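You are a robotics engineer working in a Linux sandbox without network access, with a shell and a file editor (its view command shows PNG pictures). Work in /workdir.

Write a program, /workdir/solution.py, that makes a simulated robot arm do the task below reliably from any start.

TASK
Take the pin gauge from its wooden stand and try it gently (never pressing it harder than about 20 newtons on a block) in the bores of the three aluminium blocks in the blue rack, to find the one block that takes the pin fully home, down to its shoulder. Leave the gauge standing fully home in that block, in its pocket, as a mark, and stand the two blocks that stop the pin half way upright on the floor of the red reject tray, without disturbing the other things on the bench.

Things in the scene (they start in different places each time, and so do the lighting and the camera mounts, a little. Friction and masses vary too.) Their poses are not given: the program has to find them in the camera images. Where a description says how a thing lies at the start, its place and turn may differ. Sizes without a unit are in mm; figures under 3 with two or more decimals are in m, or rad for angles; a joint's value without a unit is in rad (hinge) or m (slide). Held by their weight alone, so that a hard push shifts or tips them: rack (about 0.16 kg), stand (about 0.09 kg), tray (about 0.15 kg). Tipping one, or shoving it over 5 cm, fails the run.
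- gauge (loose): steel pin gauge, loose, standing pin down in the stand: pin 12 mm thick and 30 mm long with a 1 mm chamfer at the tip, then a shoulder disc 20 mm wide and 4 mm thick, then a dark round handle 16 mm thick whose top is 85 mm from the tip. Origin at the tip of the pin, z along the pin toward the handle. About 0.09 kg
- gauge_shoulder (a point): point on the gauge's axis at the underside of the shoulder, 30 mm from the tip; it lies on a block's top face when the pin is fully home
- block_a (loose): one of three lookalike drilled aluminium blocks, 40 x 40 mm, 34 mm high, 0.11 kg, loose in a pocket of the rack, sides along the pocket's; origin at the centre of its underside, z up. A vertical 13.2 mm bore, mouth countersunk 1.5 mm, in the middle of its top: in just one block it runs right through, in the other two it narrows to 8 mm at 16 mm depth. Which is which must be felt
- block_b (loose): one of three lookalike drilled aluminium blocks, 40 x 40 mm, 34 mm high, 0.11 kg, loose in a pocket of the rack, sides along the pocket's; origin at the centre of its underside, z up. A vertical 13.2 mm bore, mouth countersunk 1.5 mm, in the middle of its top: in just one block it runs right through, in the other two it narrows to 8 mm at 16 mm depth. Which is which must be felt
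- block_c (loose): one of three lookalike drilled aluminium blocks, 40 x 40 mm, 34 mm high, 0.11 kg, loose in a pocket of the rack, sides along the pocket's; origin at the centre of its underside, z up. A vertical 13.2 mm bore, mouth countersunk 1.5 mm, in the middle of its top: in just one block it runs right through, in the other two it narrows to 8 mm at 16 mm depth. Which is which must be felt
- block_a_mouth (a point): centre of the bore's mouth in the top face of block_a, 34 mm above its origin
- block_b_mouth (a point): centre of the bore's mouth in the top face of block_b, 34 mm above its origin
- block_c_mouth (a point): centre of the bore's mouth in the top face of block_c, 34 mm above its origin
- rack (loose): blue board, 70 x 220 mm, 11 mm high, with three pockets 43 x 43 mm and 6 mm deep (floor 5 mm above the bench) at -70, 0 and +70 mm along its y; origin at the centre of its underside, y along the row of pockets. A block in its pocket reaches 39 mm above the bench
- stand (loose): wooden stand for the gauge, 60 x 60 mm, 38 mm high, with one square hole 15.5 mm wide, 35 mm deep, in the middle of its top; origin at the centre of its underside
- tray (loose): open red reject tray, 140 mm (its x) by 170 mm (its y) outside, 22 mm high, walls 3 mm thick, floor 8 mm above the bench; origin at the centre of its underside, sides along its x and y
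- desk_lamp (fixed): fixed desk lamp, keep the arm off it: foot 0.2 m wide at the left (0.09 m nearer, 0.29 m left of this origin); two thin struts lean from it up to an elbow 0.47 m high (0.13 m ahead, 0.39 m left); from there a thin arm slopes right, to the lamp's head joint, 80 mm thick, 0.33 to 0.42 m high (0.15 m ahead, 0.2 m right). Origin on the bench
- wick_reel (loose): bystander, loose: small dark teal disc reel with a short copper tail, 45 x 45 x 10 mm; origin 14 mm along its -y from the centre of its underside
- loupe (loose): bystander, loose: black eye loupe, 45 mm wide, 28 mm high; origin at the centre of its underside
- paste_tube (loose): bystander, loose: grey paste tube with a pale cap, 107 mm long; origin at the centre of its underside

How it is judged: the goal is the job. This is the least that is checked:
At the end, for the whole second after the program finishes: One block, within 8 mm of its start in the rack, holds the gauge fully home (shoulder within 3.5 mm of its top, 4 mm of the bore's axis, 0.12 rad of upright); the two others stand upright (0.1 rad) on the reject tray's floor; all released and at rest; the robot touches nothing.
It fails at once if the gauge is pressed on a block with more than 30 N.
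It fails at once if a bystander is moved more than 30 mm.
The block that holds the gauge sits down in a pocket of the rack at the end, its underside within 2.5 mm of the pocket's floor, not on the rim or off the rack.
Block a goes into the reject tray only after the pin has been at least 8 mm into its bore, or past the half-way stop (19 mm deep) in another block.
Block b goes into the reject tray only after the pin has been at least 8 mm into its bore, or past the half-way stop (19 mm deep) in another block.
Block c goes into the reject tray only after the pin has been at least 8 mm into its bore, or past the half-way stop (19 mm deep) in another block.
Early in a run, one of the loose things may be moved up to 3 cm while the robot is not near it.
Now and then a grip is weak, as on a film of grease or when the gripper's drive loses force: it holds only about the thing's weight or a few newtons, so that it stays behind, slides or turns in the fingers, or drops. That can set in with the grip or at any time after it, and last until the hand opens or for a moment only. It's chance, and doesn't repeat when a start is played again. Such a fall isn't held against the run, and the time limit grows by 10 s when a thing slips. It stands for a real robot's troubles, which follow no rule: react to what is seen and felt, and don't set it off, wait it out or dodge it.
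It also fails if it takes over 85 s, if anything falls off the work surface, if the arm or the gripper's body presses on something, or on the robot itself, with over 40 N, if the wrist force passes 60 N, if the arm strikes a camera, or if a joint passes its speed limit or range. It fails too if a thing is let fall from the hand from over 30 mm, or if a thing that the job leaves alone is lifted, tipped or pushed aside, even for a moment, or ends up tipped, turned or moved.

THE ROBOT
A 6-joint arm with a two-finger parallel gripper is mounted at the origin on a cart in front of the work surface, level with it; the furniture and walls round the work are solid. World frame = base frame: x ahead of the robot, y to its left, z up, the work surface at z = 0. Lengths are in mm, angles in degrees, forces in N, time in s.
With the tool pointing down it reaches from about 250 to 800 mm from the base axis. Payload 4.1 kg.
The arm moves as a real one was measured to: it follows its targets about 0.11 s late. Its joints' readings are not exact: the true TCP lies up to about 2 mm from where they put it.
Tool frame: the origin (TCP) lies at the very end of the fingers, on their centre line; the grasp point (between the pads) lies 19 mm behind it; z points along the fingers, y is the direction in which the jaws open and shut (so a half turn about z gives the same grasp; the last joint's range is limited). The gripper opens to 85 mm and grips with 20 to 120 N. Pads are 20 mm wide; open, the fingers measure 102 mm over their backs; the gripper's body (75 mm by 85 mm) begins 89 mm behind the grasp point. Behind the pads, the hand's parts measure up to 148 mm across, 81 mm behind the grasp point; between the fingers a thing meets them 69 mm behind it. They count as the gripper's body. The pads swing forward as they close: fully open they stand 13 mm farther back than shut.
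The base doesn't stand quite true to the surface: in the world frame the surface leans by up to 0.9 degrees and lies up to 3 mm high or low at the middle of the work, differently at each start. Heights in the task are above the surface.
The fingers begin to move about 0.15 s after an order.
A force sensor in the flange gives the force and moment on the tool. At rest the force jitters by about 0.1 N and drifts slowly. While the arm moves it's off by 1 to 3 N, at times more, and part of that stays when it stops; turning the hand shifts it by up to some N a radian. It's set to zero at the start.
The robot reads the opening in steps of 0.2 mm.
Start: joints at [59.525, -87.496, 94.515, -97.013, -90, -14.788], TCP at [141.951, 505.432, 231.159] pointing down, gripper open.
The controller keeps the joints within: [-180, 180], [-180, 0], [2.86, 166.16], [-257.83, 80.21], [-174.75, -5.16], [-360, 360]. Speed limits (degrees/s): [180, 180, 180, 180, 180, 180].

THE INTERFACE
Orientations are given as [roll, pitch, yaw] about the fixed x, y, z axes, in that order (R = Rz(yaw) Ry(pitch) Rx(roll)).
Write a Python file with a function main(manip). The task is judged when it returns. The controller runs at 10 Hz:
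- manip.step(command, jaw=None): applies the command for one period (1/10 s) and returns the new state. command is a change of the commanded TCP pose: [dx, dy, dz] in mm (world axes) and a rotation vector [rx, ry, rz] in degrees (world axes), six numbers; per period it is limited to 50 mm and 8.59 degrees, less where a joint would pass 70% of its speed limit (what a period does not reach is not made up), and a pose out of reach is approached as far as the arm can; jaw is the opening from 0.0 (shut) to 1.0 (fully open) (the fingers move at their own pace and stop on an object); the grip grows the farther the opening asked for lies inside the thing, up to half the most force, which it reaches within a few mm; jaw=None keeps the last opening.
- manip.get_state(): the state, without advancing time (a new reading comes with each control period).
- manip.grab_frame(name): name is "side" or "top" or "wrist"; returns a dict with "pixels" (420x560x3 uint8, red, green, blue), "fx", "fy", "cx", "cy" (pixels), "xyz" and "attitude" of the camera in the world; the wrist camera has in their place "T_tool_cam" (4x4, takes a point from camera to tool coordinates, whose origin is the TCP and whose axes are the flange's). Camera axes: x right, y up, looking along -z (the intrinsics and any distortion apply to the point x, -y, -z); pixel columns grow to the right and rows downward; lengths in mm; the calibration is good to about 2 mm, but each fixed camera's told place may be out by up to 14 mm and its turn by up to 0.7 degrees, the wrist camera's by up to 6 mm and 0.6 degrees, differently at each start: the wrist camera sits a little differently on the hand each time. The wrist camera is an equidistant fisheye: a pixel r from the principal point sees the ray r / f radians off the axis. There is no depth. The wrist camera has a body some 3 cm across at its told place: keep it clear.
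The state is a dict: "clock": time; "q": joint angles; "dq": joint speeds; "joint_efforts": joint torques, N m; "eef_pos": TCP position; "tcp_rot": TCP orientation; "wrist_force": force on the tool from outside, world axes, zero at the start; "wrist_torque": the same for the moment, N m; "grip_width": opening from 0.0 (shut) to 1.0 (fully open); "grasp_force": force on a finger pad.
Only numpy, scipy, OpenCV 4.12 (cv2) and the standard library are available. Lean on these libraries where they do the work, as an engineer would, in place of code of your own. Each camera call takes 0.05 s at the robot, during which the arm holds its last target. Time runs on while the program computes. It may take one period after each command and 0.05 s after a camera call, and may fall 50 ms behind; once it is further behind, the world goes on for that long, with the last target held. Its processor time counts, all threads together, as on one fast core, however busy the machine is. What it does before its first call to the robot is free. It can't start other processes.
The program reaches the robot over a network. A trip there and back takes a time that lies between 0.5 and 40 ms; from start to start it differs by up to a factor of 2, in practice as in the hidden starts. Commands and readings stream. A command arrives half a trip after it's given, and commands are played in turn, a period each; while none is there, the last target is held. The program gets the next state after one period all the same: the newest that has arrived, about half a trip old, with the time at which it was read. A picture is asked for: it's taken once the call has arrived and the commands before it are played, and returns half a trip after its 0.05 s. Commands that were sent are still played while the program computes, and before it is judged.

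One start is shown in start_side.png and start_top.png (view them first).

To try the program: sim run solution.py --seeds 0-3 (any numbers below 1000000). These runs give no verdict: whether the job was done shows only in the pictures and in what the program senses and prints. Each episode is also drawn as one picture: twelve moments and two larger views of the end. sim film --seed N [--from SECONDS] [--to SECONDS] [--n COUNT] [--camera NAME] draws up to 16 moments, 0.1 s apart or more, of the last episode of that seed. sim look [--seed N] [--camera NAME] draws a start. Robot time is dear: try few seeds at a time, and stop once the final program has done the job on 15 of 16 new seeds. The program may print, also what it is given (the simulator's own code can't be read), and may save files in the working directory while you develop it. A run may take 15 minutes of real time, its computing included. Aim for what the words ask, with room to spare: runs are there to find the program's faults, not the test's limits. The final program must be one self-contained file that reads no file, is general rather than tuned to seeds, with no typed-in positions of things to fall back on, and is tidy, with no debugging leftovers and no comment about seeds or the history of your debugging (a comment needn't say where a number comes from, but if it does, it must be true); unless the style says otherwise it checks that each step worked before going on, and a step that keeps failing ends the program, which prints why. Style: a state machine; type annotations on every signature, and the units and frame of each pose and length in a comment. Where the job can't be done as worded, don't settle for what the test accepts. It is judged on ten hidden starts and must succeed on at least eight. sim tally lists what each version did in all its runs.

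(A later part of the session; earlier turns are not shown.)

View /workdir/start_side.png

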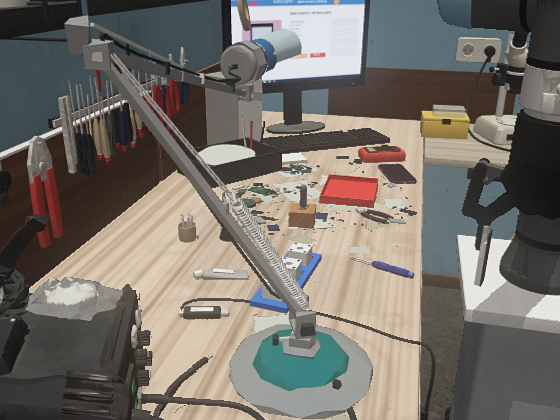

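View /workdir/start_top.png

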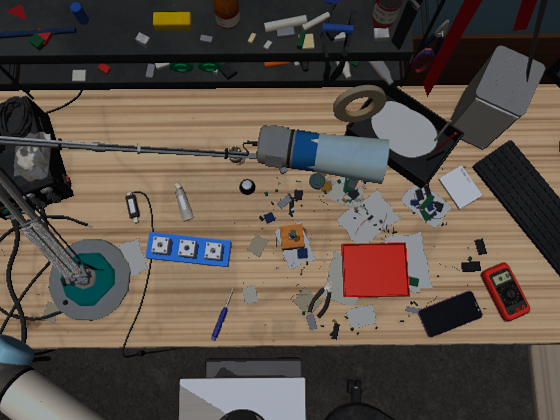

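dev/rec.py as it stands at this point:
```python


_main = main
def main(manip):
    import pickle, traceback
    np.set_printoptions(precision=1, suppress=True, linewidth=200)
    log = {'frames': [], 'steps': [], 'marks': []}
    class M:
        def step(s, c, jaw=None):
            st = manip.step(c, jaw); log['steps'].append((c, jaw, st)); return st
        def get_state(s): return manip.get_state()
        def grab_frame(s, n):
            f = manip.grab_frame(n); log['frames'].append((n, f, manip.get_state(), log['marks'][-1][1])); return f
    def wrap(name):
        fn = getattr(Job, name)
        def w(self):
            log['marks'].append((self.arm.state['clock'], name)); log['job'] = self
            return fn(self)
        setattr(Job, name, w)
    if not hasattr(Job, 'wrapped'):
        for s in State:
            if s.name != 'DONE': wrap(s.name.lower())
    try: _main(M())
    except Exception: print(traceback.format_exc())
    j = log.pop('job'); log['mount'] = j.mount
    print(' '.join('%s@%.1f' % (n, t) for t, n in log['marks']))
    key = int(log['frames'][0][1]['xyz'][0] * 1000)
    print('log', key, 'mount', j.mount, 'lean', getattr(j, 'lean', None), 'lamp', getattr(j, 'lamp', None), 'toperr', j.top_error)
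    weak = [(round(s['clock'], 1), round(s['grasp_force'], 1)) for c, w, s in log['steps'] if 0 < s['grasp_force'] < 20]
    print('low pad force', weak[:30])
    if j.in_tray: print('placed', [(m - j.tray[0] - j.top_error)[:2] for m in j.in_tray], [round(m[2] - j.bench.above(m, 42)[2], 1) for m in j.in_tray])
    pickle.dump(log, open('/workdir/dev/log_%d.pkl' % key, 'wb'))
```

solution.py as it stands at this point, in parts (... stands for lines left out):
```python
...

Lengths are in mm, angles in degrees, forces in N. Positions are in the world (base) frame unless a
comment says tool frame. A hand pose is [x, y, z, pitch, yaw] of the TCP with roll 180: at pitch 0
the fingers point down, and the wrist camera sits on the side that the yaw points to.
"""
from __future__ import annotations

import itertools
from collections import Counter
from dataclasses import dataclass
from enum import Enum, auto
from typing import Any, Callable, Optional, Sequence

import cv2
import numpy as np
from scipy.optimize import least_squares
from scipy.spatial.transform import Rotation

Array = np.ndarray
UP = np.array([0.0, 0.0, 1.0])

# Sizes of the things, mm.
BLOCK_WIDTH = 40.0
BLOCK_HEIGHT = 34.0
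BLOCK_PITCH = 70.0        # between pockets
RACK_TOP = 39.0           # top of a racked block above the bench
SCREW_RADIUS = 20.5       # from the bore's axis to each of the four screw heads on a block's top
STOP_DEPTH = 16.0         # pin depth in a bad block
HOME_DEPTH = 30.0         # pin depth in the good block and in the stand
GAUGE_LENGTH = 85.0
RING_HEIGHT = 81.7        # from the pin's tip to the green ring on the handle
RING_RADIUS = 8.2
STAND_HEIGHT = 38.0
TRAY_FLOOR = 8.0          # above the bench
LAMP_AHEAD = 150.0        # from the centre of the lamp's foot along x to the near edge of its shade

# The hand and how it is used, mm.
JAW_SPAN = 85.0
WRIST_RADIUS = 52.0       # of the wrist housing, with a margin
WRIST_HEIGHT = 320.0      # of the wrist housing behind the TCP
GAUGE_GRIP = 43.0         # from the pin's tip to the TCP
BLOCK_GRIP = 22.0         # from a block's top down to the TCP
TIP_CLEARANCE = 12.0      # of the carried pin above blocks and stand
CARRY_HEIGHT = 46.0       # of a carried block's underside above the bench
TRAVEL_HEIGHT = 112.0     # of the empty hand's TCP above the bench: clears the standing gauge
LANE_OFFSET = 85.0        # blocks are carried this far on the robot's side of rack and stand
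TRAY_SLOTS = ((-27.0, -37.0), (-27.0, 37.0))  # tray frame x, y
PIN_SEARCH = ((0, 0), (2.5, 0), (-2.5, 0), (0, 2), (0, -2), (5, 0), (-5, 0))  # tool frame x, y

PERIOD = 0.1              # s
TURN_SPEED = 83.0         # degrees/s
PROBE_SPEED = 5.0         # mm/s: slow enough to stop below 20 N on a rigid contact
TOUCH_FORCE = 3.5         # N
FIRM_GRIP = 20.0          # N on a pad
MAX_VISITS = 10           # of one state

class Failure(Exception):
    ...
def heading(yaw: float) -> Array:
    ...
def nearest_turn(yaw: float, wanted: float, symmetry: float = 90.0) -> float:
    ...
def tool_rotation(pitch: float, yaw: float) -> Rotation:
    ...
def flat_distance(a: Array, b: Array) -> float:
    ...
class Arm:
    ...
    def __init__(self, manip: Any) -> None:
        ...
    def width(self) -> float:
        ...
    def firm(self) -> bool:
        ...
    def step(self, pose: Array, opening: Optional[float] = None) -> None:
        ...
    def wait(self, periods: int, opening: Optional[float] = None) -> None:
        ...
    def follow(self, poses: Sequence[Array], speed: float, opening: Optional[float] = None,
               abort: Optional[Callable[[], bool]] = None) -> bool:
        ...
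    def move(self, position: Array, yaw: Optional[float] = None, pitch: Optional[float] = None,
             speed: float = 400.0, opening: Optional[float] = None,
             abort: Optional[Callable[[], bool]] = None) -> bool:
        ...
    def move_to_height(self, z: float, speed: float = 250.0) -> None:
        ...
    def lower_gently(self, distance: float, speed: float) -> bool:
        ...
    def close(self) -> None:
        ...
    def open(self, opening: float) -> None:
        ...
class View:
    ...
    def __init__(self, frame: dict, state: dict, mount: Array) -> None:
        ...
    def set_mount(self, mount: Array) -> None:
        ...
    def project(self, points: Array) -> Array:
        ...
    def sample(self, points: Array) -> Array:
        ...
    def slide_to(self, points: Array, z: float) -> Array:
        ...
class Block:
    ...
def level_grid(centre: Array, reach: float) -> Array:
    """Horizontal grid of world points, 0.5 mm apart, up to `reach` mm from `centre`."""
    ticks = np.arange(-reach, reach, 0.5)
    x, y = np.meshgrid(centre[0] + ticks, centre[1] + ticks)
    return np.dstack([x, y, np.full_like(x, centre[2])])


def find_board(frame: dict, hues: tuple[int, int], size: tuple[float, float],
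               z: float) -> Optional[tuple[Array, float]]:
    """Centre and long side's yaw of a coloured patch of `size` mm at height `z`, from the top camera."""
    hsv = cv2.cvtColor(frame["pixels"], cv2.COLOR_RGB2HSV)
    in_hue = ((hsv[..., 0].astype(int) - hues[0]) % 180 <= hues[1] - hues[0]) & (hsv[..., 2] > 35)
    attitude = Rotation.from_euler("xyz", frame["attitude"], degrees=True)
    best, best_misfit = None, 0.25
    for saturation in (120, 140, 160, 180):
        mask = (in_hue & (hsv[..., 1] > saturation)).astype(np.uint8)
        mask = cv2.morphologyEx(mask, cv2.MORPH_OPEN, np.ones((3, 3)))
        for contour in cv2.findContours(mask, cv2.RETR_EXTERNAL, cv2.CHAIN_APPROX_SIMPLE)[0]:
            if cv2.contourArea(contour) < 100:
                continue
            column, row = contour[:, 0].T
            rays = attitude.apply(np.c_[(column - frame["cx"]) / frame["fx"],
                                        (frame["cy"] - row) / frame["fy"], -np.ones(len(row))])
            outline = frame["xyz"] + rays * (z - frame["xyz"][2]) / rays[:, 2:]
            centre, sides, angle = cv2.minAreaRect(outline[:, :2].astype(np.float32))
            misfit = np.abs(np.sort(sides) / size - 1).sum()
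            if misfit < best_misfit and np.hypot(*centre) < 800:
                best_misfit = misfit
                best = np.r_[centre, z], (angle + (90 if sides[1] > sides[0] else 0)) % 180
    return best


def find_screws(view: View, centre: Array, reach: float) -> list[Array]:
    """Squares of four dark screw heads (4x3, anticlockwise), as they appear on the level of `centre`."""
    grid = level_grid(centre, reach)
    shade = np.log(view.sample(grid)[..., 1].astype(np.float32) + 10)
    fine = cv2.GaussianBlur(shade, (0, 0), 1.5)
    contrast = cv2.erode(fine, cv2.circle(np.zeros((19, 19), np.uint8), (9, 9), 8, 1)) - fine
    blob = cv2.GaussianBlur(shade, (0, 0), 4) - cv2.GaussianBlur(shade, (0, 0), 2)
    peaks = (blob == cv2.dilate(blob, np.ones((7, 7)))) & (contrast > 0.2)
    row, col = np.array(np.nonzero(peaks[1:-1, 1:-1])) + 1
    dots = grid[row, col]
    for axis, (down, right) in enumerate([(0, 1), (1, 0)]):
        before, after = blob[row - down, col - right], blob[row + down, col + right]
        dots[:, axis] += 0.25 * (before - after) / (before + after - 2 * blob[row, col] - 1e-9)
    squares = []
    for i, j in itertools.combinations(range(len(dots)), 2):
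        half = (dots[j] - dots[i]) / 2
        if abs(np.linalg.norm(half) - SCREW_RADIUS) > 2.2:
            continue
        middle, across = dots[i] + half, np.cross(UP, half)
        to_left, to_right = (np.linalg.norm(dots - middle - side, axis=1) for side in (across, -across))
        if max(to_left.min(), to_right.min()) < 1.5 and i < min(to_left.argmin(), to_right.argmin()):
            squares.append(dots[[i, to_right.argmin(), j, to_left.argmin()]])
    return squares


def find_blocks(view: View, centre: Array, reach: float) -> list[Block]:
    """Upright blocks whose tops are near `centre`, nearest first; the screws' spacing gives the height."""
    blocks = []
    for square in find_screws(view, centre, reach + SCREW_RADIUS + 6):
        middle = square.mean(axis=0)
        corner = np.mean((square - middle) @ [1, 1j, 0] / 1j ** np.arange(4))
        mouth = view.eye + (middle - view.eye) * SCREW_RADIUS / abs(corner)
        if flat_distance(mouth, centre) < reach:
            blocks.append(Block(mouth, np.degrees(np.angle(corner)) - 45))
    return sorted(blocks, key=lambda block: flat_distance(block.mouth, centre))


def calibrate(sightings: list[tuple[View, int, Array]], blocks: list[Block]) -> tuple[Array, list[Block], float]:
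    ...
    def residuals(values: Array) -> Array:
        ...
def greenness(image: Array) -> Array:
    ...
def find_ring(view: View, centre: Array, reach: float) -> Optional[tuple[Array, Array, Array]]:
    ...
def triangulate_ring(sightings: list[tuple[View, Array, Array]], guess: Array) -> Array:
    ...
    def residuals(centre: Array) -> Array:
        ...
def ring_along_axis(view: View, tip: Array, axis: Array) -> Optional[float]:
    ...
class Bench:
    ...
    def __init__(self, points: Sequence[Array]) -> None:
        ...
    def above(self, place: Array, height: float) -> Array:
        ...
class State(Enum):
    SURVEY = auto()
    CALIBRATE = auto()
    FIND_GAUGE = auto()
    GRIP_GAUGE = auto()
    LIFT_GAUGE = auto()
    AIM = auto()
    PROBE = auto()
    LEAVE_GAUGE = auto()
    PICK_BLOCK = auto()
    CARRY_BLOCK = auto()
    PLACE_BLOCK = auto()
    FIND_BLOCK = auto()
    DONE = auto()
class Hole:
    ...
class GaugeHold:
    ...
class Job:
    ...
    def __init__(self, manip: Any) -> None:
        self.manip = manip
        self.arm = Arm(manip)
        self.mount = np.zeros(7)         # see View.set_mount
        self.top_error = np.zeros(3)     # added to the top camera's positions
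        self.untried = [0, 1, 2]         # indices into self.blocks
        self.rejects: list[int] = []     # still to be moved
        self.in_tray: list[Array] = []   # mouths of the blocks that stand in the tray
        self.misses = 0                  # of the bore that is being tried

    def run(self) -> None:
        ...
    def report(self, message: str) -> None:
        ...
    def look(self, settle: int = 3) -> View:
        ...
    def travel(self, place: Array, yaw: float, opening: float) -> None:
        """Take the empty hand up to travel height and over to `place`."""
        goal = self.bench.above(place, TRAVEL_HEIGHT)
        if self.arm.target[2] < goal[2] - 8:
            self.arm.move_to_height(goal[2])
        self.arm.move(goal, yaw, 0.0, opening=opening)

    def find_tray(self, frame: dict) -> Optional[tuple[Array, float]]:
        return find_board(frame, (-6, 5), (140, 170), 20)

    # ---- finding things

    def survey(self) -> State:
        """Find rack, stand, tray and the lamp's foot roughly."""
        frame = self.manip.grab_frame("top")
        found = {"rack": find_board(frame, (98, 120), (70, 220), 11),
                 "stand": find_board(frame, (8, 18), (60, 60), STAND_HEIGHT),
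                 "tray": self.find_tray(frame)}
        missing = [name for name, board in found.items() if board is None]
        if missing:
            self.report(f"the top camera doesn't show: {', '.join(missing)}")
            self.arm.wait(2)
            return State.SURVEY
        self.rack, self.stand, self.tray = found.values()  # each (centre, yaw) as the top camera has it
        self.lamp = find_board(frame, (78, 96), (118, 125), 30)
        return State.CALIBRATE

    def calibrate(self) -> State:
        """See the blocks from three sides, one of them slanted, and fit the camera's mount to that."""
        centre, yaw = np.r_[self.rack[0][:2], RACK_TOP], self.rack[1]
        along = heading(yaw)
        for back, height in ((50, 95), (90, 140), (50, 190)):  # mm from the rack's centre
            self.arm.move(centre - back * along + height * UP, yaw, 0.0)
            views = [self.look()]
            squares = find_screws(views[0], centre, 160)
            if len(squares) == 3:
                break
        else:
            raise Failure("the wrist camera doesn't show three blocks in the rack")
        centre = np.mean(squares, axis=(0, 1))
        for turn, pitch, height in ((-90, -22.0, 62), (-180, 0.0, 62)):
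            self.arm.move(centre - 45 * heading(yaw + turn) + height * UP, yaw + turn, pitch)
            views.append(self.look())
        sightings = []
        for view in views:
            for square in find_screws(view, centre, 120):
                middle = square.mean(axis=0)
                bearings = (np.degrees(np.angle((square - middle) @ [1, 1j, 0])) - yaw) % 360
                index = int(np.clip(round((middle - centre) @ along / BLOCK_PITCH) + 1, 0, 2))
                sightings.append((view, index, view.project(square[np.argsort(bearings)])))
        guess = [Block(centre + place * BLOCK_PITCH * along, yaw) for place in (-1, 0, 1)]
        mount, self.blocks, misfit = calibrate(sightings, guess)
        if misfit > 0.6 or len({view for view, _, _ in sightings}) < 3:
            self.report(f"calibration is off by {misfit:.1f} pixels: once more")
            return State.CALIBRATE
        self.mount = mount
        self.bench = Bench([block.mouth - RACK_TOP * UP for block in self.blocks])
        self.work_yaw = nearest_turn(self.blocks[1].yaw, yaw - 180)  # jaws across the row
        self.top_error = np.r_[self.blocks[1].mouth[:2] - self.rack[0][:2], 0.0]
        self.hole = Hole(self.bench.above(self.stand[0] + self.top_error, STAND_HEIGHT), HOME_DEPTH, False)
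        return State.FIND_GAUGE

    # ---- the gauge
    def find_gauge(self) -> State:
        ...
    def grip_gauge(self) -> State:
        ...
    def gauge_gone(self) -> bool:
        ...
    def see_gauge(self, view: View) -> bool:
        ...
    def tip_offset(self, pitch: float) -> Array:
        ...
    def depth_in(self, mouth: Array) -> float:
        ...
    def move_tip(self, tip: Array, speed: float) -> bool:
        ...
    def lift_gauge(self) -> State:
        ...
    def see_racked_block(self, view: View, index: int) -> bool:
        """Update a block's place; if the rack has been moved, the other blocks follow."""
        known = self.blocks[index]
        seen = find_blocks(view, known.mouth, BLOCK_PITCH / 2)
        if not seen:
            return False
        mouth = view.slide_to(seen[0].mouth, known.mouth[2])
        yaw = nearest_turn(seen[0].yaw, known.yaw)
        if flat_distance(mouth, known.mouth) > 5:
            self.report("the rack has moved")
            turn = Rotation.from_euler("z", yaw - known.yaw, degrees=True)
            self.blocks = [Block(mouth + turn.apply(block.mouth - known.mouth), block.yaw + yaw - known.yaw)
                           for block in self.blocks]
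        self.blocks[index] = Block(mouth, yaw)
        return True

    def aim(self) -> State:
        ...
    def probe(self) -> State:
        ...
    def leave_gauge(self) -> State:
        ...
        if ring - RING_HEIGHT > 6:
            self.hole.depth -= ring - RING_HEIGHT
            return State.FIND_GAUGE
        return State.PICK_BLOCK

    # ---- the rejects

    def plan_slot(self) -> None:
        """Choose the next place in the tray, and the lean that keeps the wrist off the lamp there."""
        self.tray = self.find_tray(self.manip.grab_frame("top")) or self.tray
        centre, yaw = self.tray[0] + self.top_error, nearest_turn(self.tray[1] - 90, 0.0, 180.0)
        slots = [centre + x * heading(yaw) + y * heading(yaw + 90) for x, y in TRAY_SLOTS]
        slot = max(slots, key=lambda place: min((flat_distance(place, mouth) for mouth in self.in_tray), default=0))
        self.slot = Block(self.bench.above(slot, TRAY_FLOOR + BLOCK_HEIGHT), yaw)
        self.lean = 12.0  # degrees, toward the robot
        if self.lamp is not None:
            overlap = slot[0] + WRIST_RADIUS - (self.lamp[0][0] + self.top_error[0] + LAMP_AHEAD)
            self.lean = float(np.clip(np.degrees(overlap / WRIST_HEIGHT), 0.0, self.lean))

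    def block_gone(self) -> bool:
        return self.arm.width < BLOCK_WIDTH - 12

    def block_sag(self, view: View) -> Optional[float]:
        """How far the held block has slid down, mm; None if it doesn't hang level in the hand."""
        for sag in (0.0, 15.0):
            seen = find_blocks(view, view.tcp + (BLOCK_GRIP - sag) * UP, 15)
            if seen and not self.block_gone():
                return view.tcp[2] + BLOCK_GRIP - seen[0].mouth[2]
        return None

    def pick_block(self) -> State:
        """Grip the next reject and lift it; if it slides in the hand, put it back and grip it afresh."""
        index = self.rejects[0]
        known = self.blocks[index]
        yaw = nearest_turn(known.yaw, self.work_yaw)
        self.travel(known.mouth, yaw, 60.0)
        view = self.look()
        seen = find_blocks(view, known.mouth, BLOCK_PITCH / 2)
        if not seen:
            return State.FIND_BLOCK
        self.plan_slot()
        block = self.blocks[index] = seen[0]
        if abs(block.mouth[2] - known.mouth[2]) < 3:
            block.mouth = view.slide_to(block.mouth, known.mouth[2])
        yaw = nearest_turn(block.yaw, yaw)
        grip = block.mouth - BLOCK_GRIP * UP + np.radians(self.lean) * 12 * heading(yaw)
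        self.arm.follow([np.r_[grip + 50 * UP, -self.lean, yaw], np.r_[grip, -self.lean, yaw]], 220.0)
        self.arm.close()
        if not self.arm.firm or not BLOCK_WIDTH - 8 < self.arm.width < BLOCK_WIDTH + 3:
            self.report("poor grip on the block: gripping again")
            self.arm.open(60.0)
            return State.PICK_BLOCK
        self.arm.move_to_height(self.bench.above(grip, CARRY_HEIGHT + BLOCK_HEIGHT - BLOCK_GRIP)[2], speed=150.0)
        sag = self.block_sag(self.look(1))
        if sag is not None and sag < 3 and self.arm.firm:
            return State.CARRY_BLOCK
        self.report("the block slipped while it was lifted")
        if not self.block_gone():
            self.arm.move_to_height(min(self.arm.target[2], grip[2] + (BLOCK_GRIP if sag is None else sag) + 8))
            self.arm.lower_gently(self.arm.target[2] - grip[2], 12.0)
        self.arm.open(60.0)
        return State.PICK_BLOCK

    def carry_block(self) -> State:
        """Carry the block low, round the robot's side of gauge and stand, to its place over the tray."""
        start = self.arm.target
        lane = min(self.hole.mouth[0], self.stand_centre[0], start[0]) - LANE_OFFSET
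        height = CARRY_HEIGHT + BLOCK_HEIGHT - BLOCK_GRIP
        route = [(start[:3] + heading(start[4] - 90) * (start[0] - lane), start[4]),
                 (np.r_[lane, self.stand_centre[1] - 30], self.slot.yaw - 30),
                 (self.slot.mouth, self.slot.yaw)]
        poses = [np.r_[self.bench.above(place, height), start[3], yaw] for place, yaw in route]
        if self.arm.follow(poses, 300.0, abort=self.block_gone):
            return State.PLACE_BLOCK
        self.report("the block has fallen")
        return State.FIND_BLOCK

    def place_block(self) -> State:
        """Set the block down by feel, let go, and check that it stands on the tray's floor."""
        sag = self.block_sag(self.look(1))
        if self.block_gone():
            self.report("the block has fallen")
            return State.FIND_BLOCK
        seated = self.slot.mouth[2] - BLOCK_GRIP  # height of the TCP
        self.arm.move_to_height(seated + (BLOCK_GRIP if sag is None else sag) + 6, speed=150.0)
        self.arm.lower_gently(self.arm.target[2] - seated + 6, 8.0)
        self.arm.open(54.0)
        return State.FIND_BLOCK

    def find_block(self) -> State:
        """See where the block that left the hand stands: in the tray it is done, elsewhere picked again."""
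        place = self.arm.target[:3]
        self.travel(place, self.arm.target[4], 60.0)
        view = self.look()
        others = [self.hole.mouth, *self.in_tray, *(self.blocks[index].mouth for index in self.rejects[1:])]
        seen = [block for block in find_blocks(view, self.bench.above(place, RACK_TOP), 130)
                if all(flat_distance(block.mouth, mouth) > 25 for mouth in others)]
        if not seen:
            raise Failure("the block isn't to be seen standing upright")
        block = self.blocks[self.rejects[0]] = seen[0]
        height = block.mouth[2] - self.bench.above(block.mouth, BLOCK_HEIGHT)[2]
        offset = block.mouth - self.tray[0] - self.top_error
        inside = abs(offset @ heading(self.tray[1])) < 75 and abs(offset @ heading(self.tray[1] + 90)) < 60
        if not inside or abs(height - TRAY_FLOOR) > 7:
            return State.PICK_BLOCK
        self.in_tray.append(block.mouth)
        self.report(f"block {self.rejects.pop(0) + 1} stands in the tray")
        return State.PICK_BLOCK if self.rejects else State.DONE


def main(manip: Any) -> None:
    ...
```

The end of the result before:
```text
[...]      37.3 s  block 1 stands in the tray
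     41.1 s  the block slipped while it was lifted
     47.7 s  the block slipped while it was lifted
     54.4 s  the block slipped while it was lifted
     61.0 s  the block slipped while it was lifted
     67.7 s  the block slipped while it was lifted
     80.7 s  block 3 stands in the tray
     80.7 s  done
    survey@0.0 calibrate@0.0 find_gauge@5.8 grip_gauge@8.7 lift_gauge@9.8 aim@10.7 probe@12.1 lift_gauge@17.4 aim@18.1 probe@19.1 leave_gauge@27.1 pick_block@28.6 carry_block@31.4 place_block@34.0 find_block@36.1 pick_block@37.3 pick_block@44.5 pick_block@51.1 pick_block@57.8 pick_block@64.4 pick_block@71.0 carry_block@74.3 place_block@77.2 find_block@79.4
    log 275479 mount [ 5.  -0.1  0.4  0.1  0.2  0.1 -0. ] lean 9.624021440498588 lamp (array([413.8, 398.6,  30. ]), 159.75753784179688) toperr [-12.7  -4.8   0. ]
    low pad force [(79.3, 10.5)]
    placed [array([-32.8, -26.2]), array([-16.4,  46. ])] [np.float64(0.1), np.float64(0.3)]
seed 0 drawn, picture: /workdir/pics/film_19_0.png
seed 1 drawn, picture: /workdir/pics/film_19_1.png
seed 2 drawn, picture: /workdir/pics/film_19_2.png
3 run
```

```bash
cd /workdir; cat > dev/show.py <<'E'
import sys,pickle,cv2,numpy as np
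log=pickle.load(open(f'dev/log_{sys.argv[1]}.pkl','rb'));a,b=float(sys.argv[2]),float(sys.argv[3]);crop=len(sys.argv)>4
T=[]
for n,f,s,m in log['frames']:
    if a<=s['clock']<=b and n=='wrist':
        im=f['pixels'][...,::-1].copy()
        if crop: im=cv2.resize(im[150:360,150:430],None,fx=2,fy=2,interpolation=cv2.INTER_CUBIC)
        cv2.putText(im,f"{s['clock']:.1f} {m} w{s['grip_width']*85:.1f} f{s['grasp_force']:.0f} z{s['eef_pos'][2]:.0f}",(5,20),0,0.7,(0,255,255),2);T.append(im)
T=T[:9]
while len(T)%3:T.append(T[0]*0)
cv2.imwrite('m.png',np.vstack([np.hstack(T[i:i+3]) for i in range(0,len(T),3)]))
E
python3 dev/show.py 275479 29 48 c
```

View /workdir/m.png

View /workdir/pics/film_19_2.png

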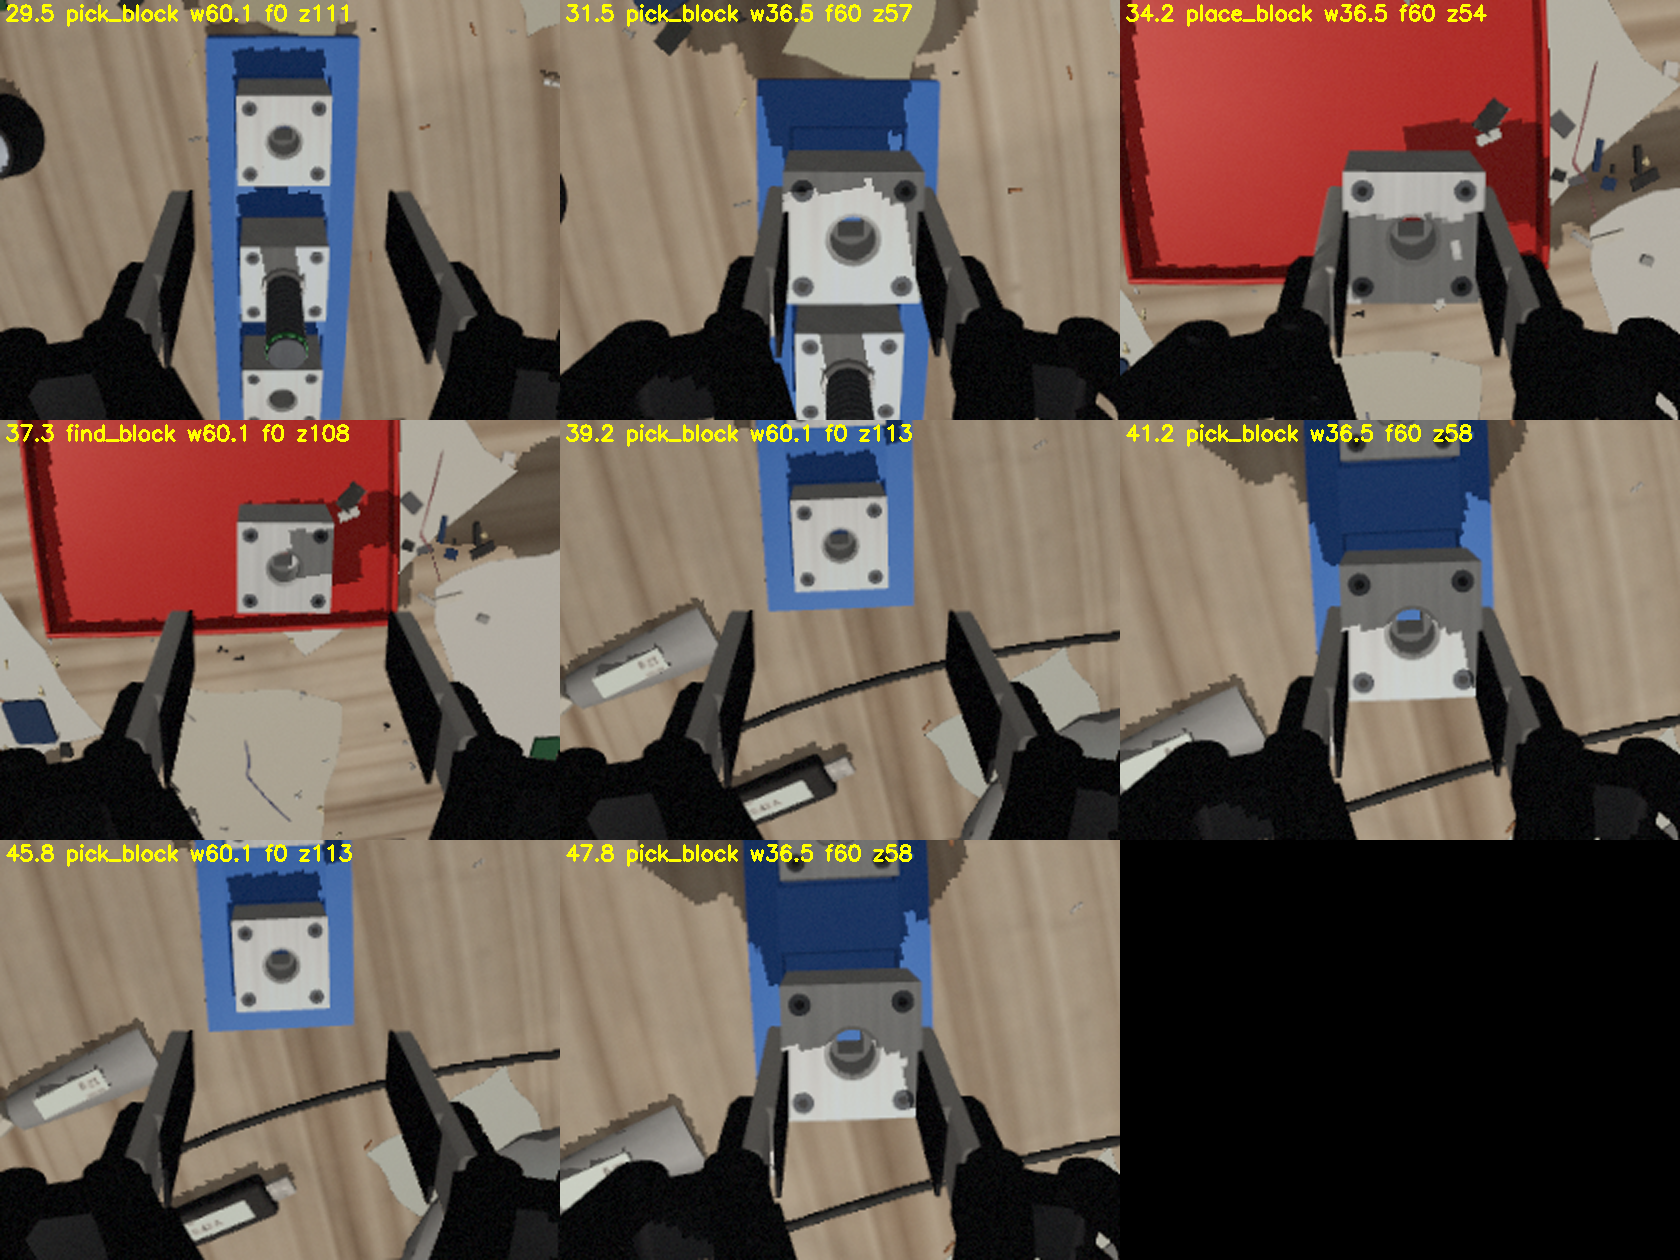

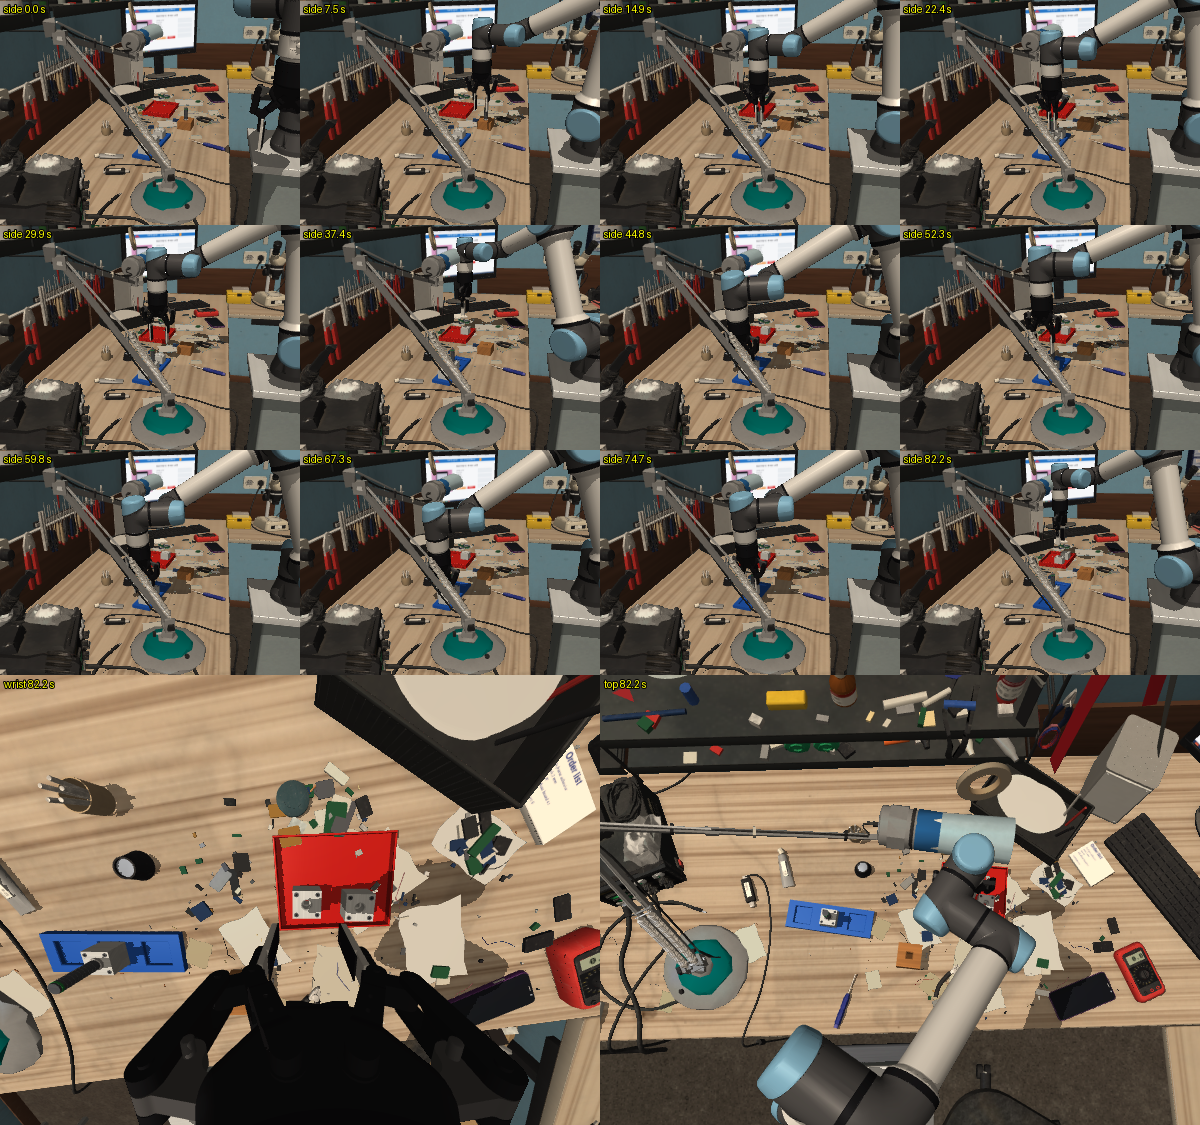

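```bash
cd /workdir; python3 - <<'E'
s=open('solution.py').read()
def rep(a,b):
    global s
    assert s.count(a)==1,(s.count(a),a); s=s.replace(a,b)
rep('''    fine = cv2.GaussianBlur(shade, (0, 0), 1.5)
    contrast = cv2.erode(fine, cv2.circle(np.zeros((19, 19), np.uint8), (9, 9), 8, 1)) - fine
    blob = cv2.GaussianBlur(shade, (0, 0), 4) - cv2.GaussianBlur(shade, (0, 0), 2)
    peaks = (blob == cv2.dilate(blob, np.ones((7, 7)))) & (contrast > 0.2)
    row, col = np.array(np.nonzero(peaks[1:-1, 1:-1])) + 1
    dots = grid[row, col]
''','''    fine = cv2.GaussianBlur(shade, (0, 0), 1.5)
    blob = cv2.GaussianBlur(shade, (0, 0), 4) - cv2.GaussianBlur(shade, (0, 0), 2)
    peaks = (blob == cv2.dilate(blob, np.ones((7, 7)))) & (blob > 0.04)
    row, col = np.array(np.nonzero(peaks[8:-8, 8:-8])) + 8
    circle = np.round(8 * np.exp(2j * np.pi * np.arange(16) / 16))
    surround = fine[row[:, None] + circle.imag.astype(int), col[:, None] + circle.real.astype(int)]
    dark = np.sort(surround, axis=1)[:, 4] - fine[row, col] > 0.25  # a pad may hide part of the surround
    row, col = row[dark], col[dark]
    dots = grid[row, col]
''')
rep('''    for i, j in itertools.combinations(range(len(dots)), 2):
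        half = (dots[j] - dots[i]) / 2
        if abs(np.linalg.norm(half) - SCREW_RADIUS) > 2.2:
            continue
''','''    for i, j in np.argwhere(np.triu(abs(cdist(dots, dots) / 2 - SCREW_RADIUS) < 2.2)):
        half = (dots[j] - dots[i]) / 2
''')
rep('''        if max(to_left.min(), to_right.min()) < 1.5 and i < min(to_left.argmin(), to_right.argmin()):
            squares.append(dots[[i, to_right.argmin(), j, to_left.argmin()]])
''','''        if max(to_left.min(), to_right.min()) > 1.5 or i > min(to_left.argmin(), to_right.argmin()):
            continue
        square = dots[[i, to_right.argmin(), j, to_left.argmin()]]
        between = view.sample((square + np.roll(square, 1, axis=0))[None] / 2)
        if cv2.cvtColor(between, cv2.COLOR_RGB2HSV)[..., 1].max() < METAL_SATURATION:
            squares.append(square)
''')
rep("import itertools\n","")
rep("from scipy.spatial.transform","from scipy.spatial.distance import cdist\nfrom scipy.spatial.transform")
rep("PERIOD = 0.1 ","""METAL_SATURATION = 70     # of 255: bare metal is greyer than this
RED, WOOD, TEAL, BLUE = (-6, 5), (8, 18), (78, 96), (98, 120)  # ranges of OpenCV hue

PERIOD = 0.1 """)
rep("TRAY_FLOOR = 8.0 ","TRAY_SIZE = (140.0, 170.0)\nTRAY_HEIGHT = 22.0\nTRAY_FLOOR = 8.0 ")
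rep('''def find_board(frame''','''def colour_mask(image: Array, hues: tuple[int, int], saturation: int) -> Array:
    """Mask of the patches in a range of hues that are more saturated than `saturation`."""
    hsv = cv2.cvtColor(image, cv2.COLOR_RGB2HSV)
    in_hue = (hsv[..., 0].astype(int) - hues[0]) % 180 <= hues[1] - hues[0]
    mask = in_hue & (hsv[..., 1] > saturation) & (hsv[..., 2] > 30)
    return cv2.morphologyEx(mask.astype(np.uint8), cv2.MORPH_OPEN, np.ones((3, 3)))


def find_board(frame''')
rep('''    hsv = cv2.cvtColor(frame["pixels"], cv2.COLOR_RGB2HSV)
    in_hue = ((hsv[..., 0].astype(int) - hues[0]) % 180 <= hues[1] - hues[0]) & (hsv[..., 2] > 35)
''','')
rep('''        mask = (in_hue & (hsv[..., 1] > saturation)).astype(np.uint8)
        mask = cv2.morphologyEx(mask, cv2.MORPH_OPEN, np.ones((3, 3)))
''','''        mask = colour_mask(frame["pixels"], hues, saturation)
''')
rep('''def find_screws(''','''def find_tray(view: View, rim: Array) -> Optional[tuple[Array, float]]:
    """Centre and yaw (of its x) of the tray near `rim`; the hand may hide the side toward the robot."""
    grid = level_grid(rim, 150)[::2, ::2]
    _, labels, stats, _ = cv2.connectedComponentsWithStats(colour_mask(view.sample(grid), RED, 110))
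    large = 1 + np.flatnonzero(stats[1:, cv2.CC_STAT_AREA] > 800)
    points = grid[np.isin(labels, large)]
    if len(points) < 5000:
        return None
    yaw = nearest_turn(cv2.minAreaRect(points[:, :2].astype(np.float32))[2], 0.0)
    x, y = points @ heading(yaw), points @ heading(yaw + 90)
    if abs(np.ptp(y) - TRAY_SIZE[1]) > 10 or np.ptp(x) > TRAY_SIZE[0] + 10:
        return None
    centre = (x.max() - TRAY_SIZE[0] / 2) * heading(yaw) + (y.max() + y.min()) / 2 * heading(yaw + 90)
    return centre + rim[2] * UP, yaw


def find_screws(''')
rep('''    def find_tray(self, frame: dict) -> Optional[tuple[Array, float]]:
        return find_board(frame, (-6, 5), (140, 170), 20)

''','')
rep('''find_board(frame, (98, 120), (70, 220), 11)''','find_board(frame, BLUE, (70, 220), 11)')
rep('''(frame, (8, 18), (60''','(frame, WOOD, (60')
rep('''"tray": self.find_tray(frame)}''','"tray": find_board(frame, RED, TRAY_SIZE, TRAY_HEIGHT)}')
rep('(78, 96), (118','TEAL, (118')
rep('''        self.work_yaw = nearest''','''        self.work_yaw = nearest''')
rep('''        self.top_error = np.r_[self.blocks[1].mouth[:2] - self.rack[0][:2], 0.0]
        self.hole = Hole(self.bench.above(self.stand[0] + self.top_error, STAND_HEIGHT), HOME_DEPTH, False)
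''','''        top_error = np.r_[self.blocks[1].mouth[:2] - self.rack[0][:2], 0.0]
        self.hole = Hole(self.bench.above(self.stand[0] + top_error, STAND_HEIGHT), HOME_DEPTH, False)
        self.tray = self.tray[0] + top_error, nearest_turn(self.tray[1], 0.0)
        self.lamp_edge = 0.0 if self.lamp is None else self.lamp[0][0] + top_error[0] + LAMP_AHEAD  # x
''')
rep("        self.top_error = np.zeros(3)     # added to the top camera's positions\n","")
a=s.index('    def plan_slot');b=s.index('    def block_gone')
s=s[:a]+'''    def next_slot(self) -> Block:
        """Where the next reject is to stand in the tray."""
        centre, yaw = self.tray
        slots = [centre + x * heading(yaw) + y * heading(yaw + 90) for x, y in TRAY_SLOTS]
        slot = max(slots, key=lambda place: min((flat_distance(place, mouth) for mouth in self.in_tray), default=0))
        return Block(self.bench.above(slot, TRAY_FLOOR + BLOCK_HEIGHT), yaw)

    def lean_at(self, place: Array) -> float:
        """Lean toward the robot, in degrees, that keeps the wrist off the lamp with the TCP at `place`."""
        overlap = place[0] + WRIST_RADIUS - self.lamp_edge
        return float(np.clip(np.degrees(overlap / WRIST_HEIGHT), 0.0, 14.0))

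'''+s[b:]
rep("        self.plan_slot()\n","")
rep('''        grip = block.mouth - BLOCK_GRIP * UP + np.radians(self.lean) * 12 * heading(yaw)
        self.arm.follow([np.r_[grip + 50 * UP, -self.lean, yaw], np.r_[grip, -self.lean, yaw]], 220.0)
''','''        lean = self.lean_at(self.next_slot().mouth)
        grip = block.mouth - BLOCK_GRIP * UP + np.radians(lean) * BLOCK_GRIP / 2 * heading(yaw)
        self.arm.follow([np.r_[grip + 50 * UP, -lean, yaw], np.r_[grip, -lean, yaw]], 220.0)
''')
rep('''        start = self.arm.target
        lane''','''        start, slot = self.arm.target, self.next_slot()
        lane''')
rep("self.slot.yaw - 30","slot.yaw - 30");rep("(self.slot.mouth, self.slot.yaw)]","(slot.mouth, slot.yaw)]")
rep('''        sag = self.block_sag(self.look(1))
        if self.block_gone():
            self.report("the block has fallen")
            return State.FIND_BLOCK
        seated = self.slot.mouth[2] - BLOCK_GRIP  # height of the TCP
''','''        view = self.look(2)
        sag = self.block_sag(view)
        tray = find_tray(view, self.bench.above(self.tray[0], TRAY_HEIGHT))
        if tray is None:
            self.report("the wrist camera doesn't show the whole tray: keeping its last known place")
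        self.tray = tray or self.tray
        slot = self.next_slot()
        self.arm.move(np.r_[slot.mouth[:2], self.arm.target[2]], slot.yaw, speed=150.0)
        if self.block_gone():
            self.report("the block has fallen")
            return State.FIND_BLOCK
        seated = slot.mouth[2] - BLOCK_GRIP  # height of the TCP
''')
rep('''        self.travel(place, self.arm.target[4], 60.0)
        view''','''        self.arm.move(self.bench.above(place, TRAVEL_HEIGHT), opening=60.0)
        view''')
rep('''        offset = block.mouth - self.tray[0] - self.top_error
        inside = abs(offset @ heading(self.tray[1])) < 75 and abs(offset @ heading(self.tray[1] + 90)) < 60
''','''        offset = block.mouth - self.tray[0]
        inside = abs(offset @ heading(self.tray[1])) < 55 and abs(offset @ heading(self.tray[1] + 90)) < 70
''')
open('solution.py','w').write(s)
r=open('dev/rec.py').read()
r=r.replace("'lean', getattr(j, 'lean', None), 'lamp', getattr(j, 'lamp', None), 'toperr', j.top_error","'lamp', getattr(j, 'lamp_edge', None), 'tray', j.tray").replace(" - j.top_error","").replace("round(m[2] - j.bench.above(m, 42)[2], 1)","round(float(m[2] - j.bench.above(m, 42)[2]), 1)")
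open('dev/rec.py','w').write(r)
E
cat > dev/off2.py <<'E'
import sys;sys.path.insert(0,'.')
from solution import *
import pickle,glob,time
np.set_printoptions(precision=1,suppress=True,linewidth=200)
for p in sys.argv[1:]:
    log=pickle.load(open(p,'rb'));print(p)
    for n,f,s,m in log['frames']:
        if n!='wrist':continue
        v=View(f,s,log['mount']);t=time.time()
        if m in('pick_block','place_block') and s['grasp_force']>0:
            print(m,round(s['clock'],1),'held',[b.mouth-v.tcp for b in find_blocks(v,v.tcp+22*UP,15)], find_tray(v,np.r_[v.tcp[:2]+[27,0],v.tcp[2]-36]) if m=='place_block' else '')
        elif m in('calibrate','pick_block','find_block','aim'):
            print(m,round(s['clock'],1),[b.mouth for b in find_blocks(v,np.r_[v.tcp[:2],39],130)],round(time.time()-t,3))
E
python3 dev/off2.py dev/log_*
```

```text
dev/log_275479.pkl
calibrate 2.2 [array([506.9,  18.8,  38.2]), array([519.5,  87.6,  39. ]), array([532.9, 156.4,  39.7])] 0.066
calibrate 4.1 [array([519.4,  87.6,  39.2]), array([506.8,  18.6,  37.5]), array([533. , 156.4,  40.1])] 0.036
calibrate 5.9 [array([533.1, 156.6,  39.2]), array([519.4,  87.6,  39.4]), array([506.8,  18.8,  38.1])] 0.057
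aim 12.2 [array([506.8,  18.9,  39.1])] 0.053
aim 19.2 [array([519.4,  87.6,  39.8]), array([506.8,  18.9,  38.3])] 0.049
pick_block 29.5 [array([507. ,  19.1,  37.5]), array([519.4,  86.6,  40.3])] 0.041
pick_block 31.5 held [array([ 0.4,  1.2, 22.1])] 
place_block 34.2 held [array([-1.5,  0.5, 21.8])] (array([ 578.8, -281.9,   17.7]), -6.632514953613281)
find_block 37.3 [array([ 542.3, -309.3,   37.8])] 0.058
pick_block 39.2 [array([532.9, 156.5,  39.8]), array([519.5,  87.7,  39.2])] 0.042
pick_block 41.2 held [array([-0.7, -5.1, 19. ])] 
pick_block 45.8 [array([532.4, 156.6,  39.9]), array([519.5,  87.7,  39.1])] 0.041
pick_block 47.8 held [array([-0.7, -5. , 19. ])] 
pick_block 52.5 [array([531.9, 157. ,  39.8]), array([519.4,  87.6,  39.3])] 0.041
pick_block 54.5 held [array([-0.8, -5.3, 19.7])] 
pick_block 59.1 [array([531.4, 157.6,  38.7]), array([519.1,  87.7,  38.5])] 0.04
pick_block 61.1 held [array([-0.6, -5. , 19. ])] 
pick_block 65.8 [array([530.9, 157.5,  40.4]), array([518.8,  87.8,  38.9])] 0.042
pick_block 67.7 held [array([-0.6, -5. , 19. ])] 
pick_block 72.4 [array([530.5, 158.1,  39.1]), array([518.6,  87.8,  38.8])] 0.043
pick_block 74.4 held [array([-1.1, -5.6, 20.8])] 
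place_block 77.4 held [array([ 5.8, -0.9, 21.5])] (array([ 579.3, -281.4,   18.5]), -6.632514953613281)
find_block 80.8 [array([ 558.8, -237.2,   39. ]), array([ 542. , -309.8,   37.2])] 0.039
dev/log_296568.pkl
calibrate 2.0 [array([433.2,  58.4,  42.2]), array([445.9, 127.4,  42.1]), array([459.3, 194.4,  43.3])] 0.037
calibrate 3.9 [array([445.8, 127.5,  43.4]), array([433.2,  58.4,  42.3]), array([459.3, 194.4,  44. ])] 0.042
calibrate 5.7 [array([459.3, 194.2,  44.2]), array([446. , 127.5,  42.5]), array([433.2,  58.5,  42.9])] 0.039
aim 11.9 [array([433. ,  58.6,  42.2])] 0.042
aim 19.0 [array([445.9, 127.7,  42. ]), array([433.2,  58.4,  42.5])] 0.046
pick_block 29.2 [array([433. ,  58.4,  43. ]), array([445.5, 127. ,  44.2])] 0.046
pick_block 31.2 held [array([-0.4,  0.2, 21.5])] 
place_block 33.7 held [array([-0.2, -0.5, 20.9])] (array([ 540.3, -323.2,   21.9]), 3.4422152042388916)
find_block 37.0 [array([ 509.5, -362.8,   43.8])] 0.058
pick_block 39.0 [array([459.5, 194.4,  43.8]), array([446.1, 127.5,  42.8])] 0.055
pick_block 41.0 held [array([-0.5, -0.3, 21.8])] 
place_block 43.7 held [array([-0.6, -0.7, 20.1])] (array([ 540.9, -322.7,   22.5]), 3.5214545726776123)
find_block 47.0 [array([ 506.5, -288.8,   43.8]), array([ 508.8, -363.3,   41.3])] 0.055
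dev/log_303896.pkl
calibrate 2.0 [array([519.8, 179.8,  38.1]), array([542. , 113.5,  36.3]), array([496.4, 247.5,  36.4])] 0.031
calibrate 3.9 [array([519.9, 179.7,  37.8]), array([541.8, 113.9,  37.4]), array([496.4, 247.4,  38.1])] 0.034
calibrate 5.7 [array([496.3, 247.7,  37.2]), array([519.8, 179.7,  37.6]), array([541.8, 113.9,  37.4])] 0.035
aim 12.8 [array([541.2, 114. ,  37.3])] 0.036
pick_block 23.0 [array([519.5, 179.8,  37. ]), array([541.5, 113.9,  38.3]), array([496. , 247.5,  37.4])] 0.038
pick_block 25.0 held [array([-0.3,  0.4, 21.4])] 
place_block 27.8 held [array([-0.6, -0.2, 21.2])] (array([ 478.8, -405. ,   21.8]), 8.939563751220703)
find_block 31.0 [array([ 458.5, -441.2,   42.5])] 0.033
pick_block 33.5 [array([496.6, 247.6,  37.1])] 0.04
pick_block 35.4 held [array([-0.2,  0.3, 21.6])] 
place_block 38.2 held [array([-0.3, -0.2, 21.6])] (array([ 479.6, -405. ,   21.9]), 8.746162414550781)
find_block 41.5 [array([ 448. , -368.1,   42.5]), array([ 459. , -441. ,   42.7])] 0.032
```

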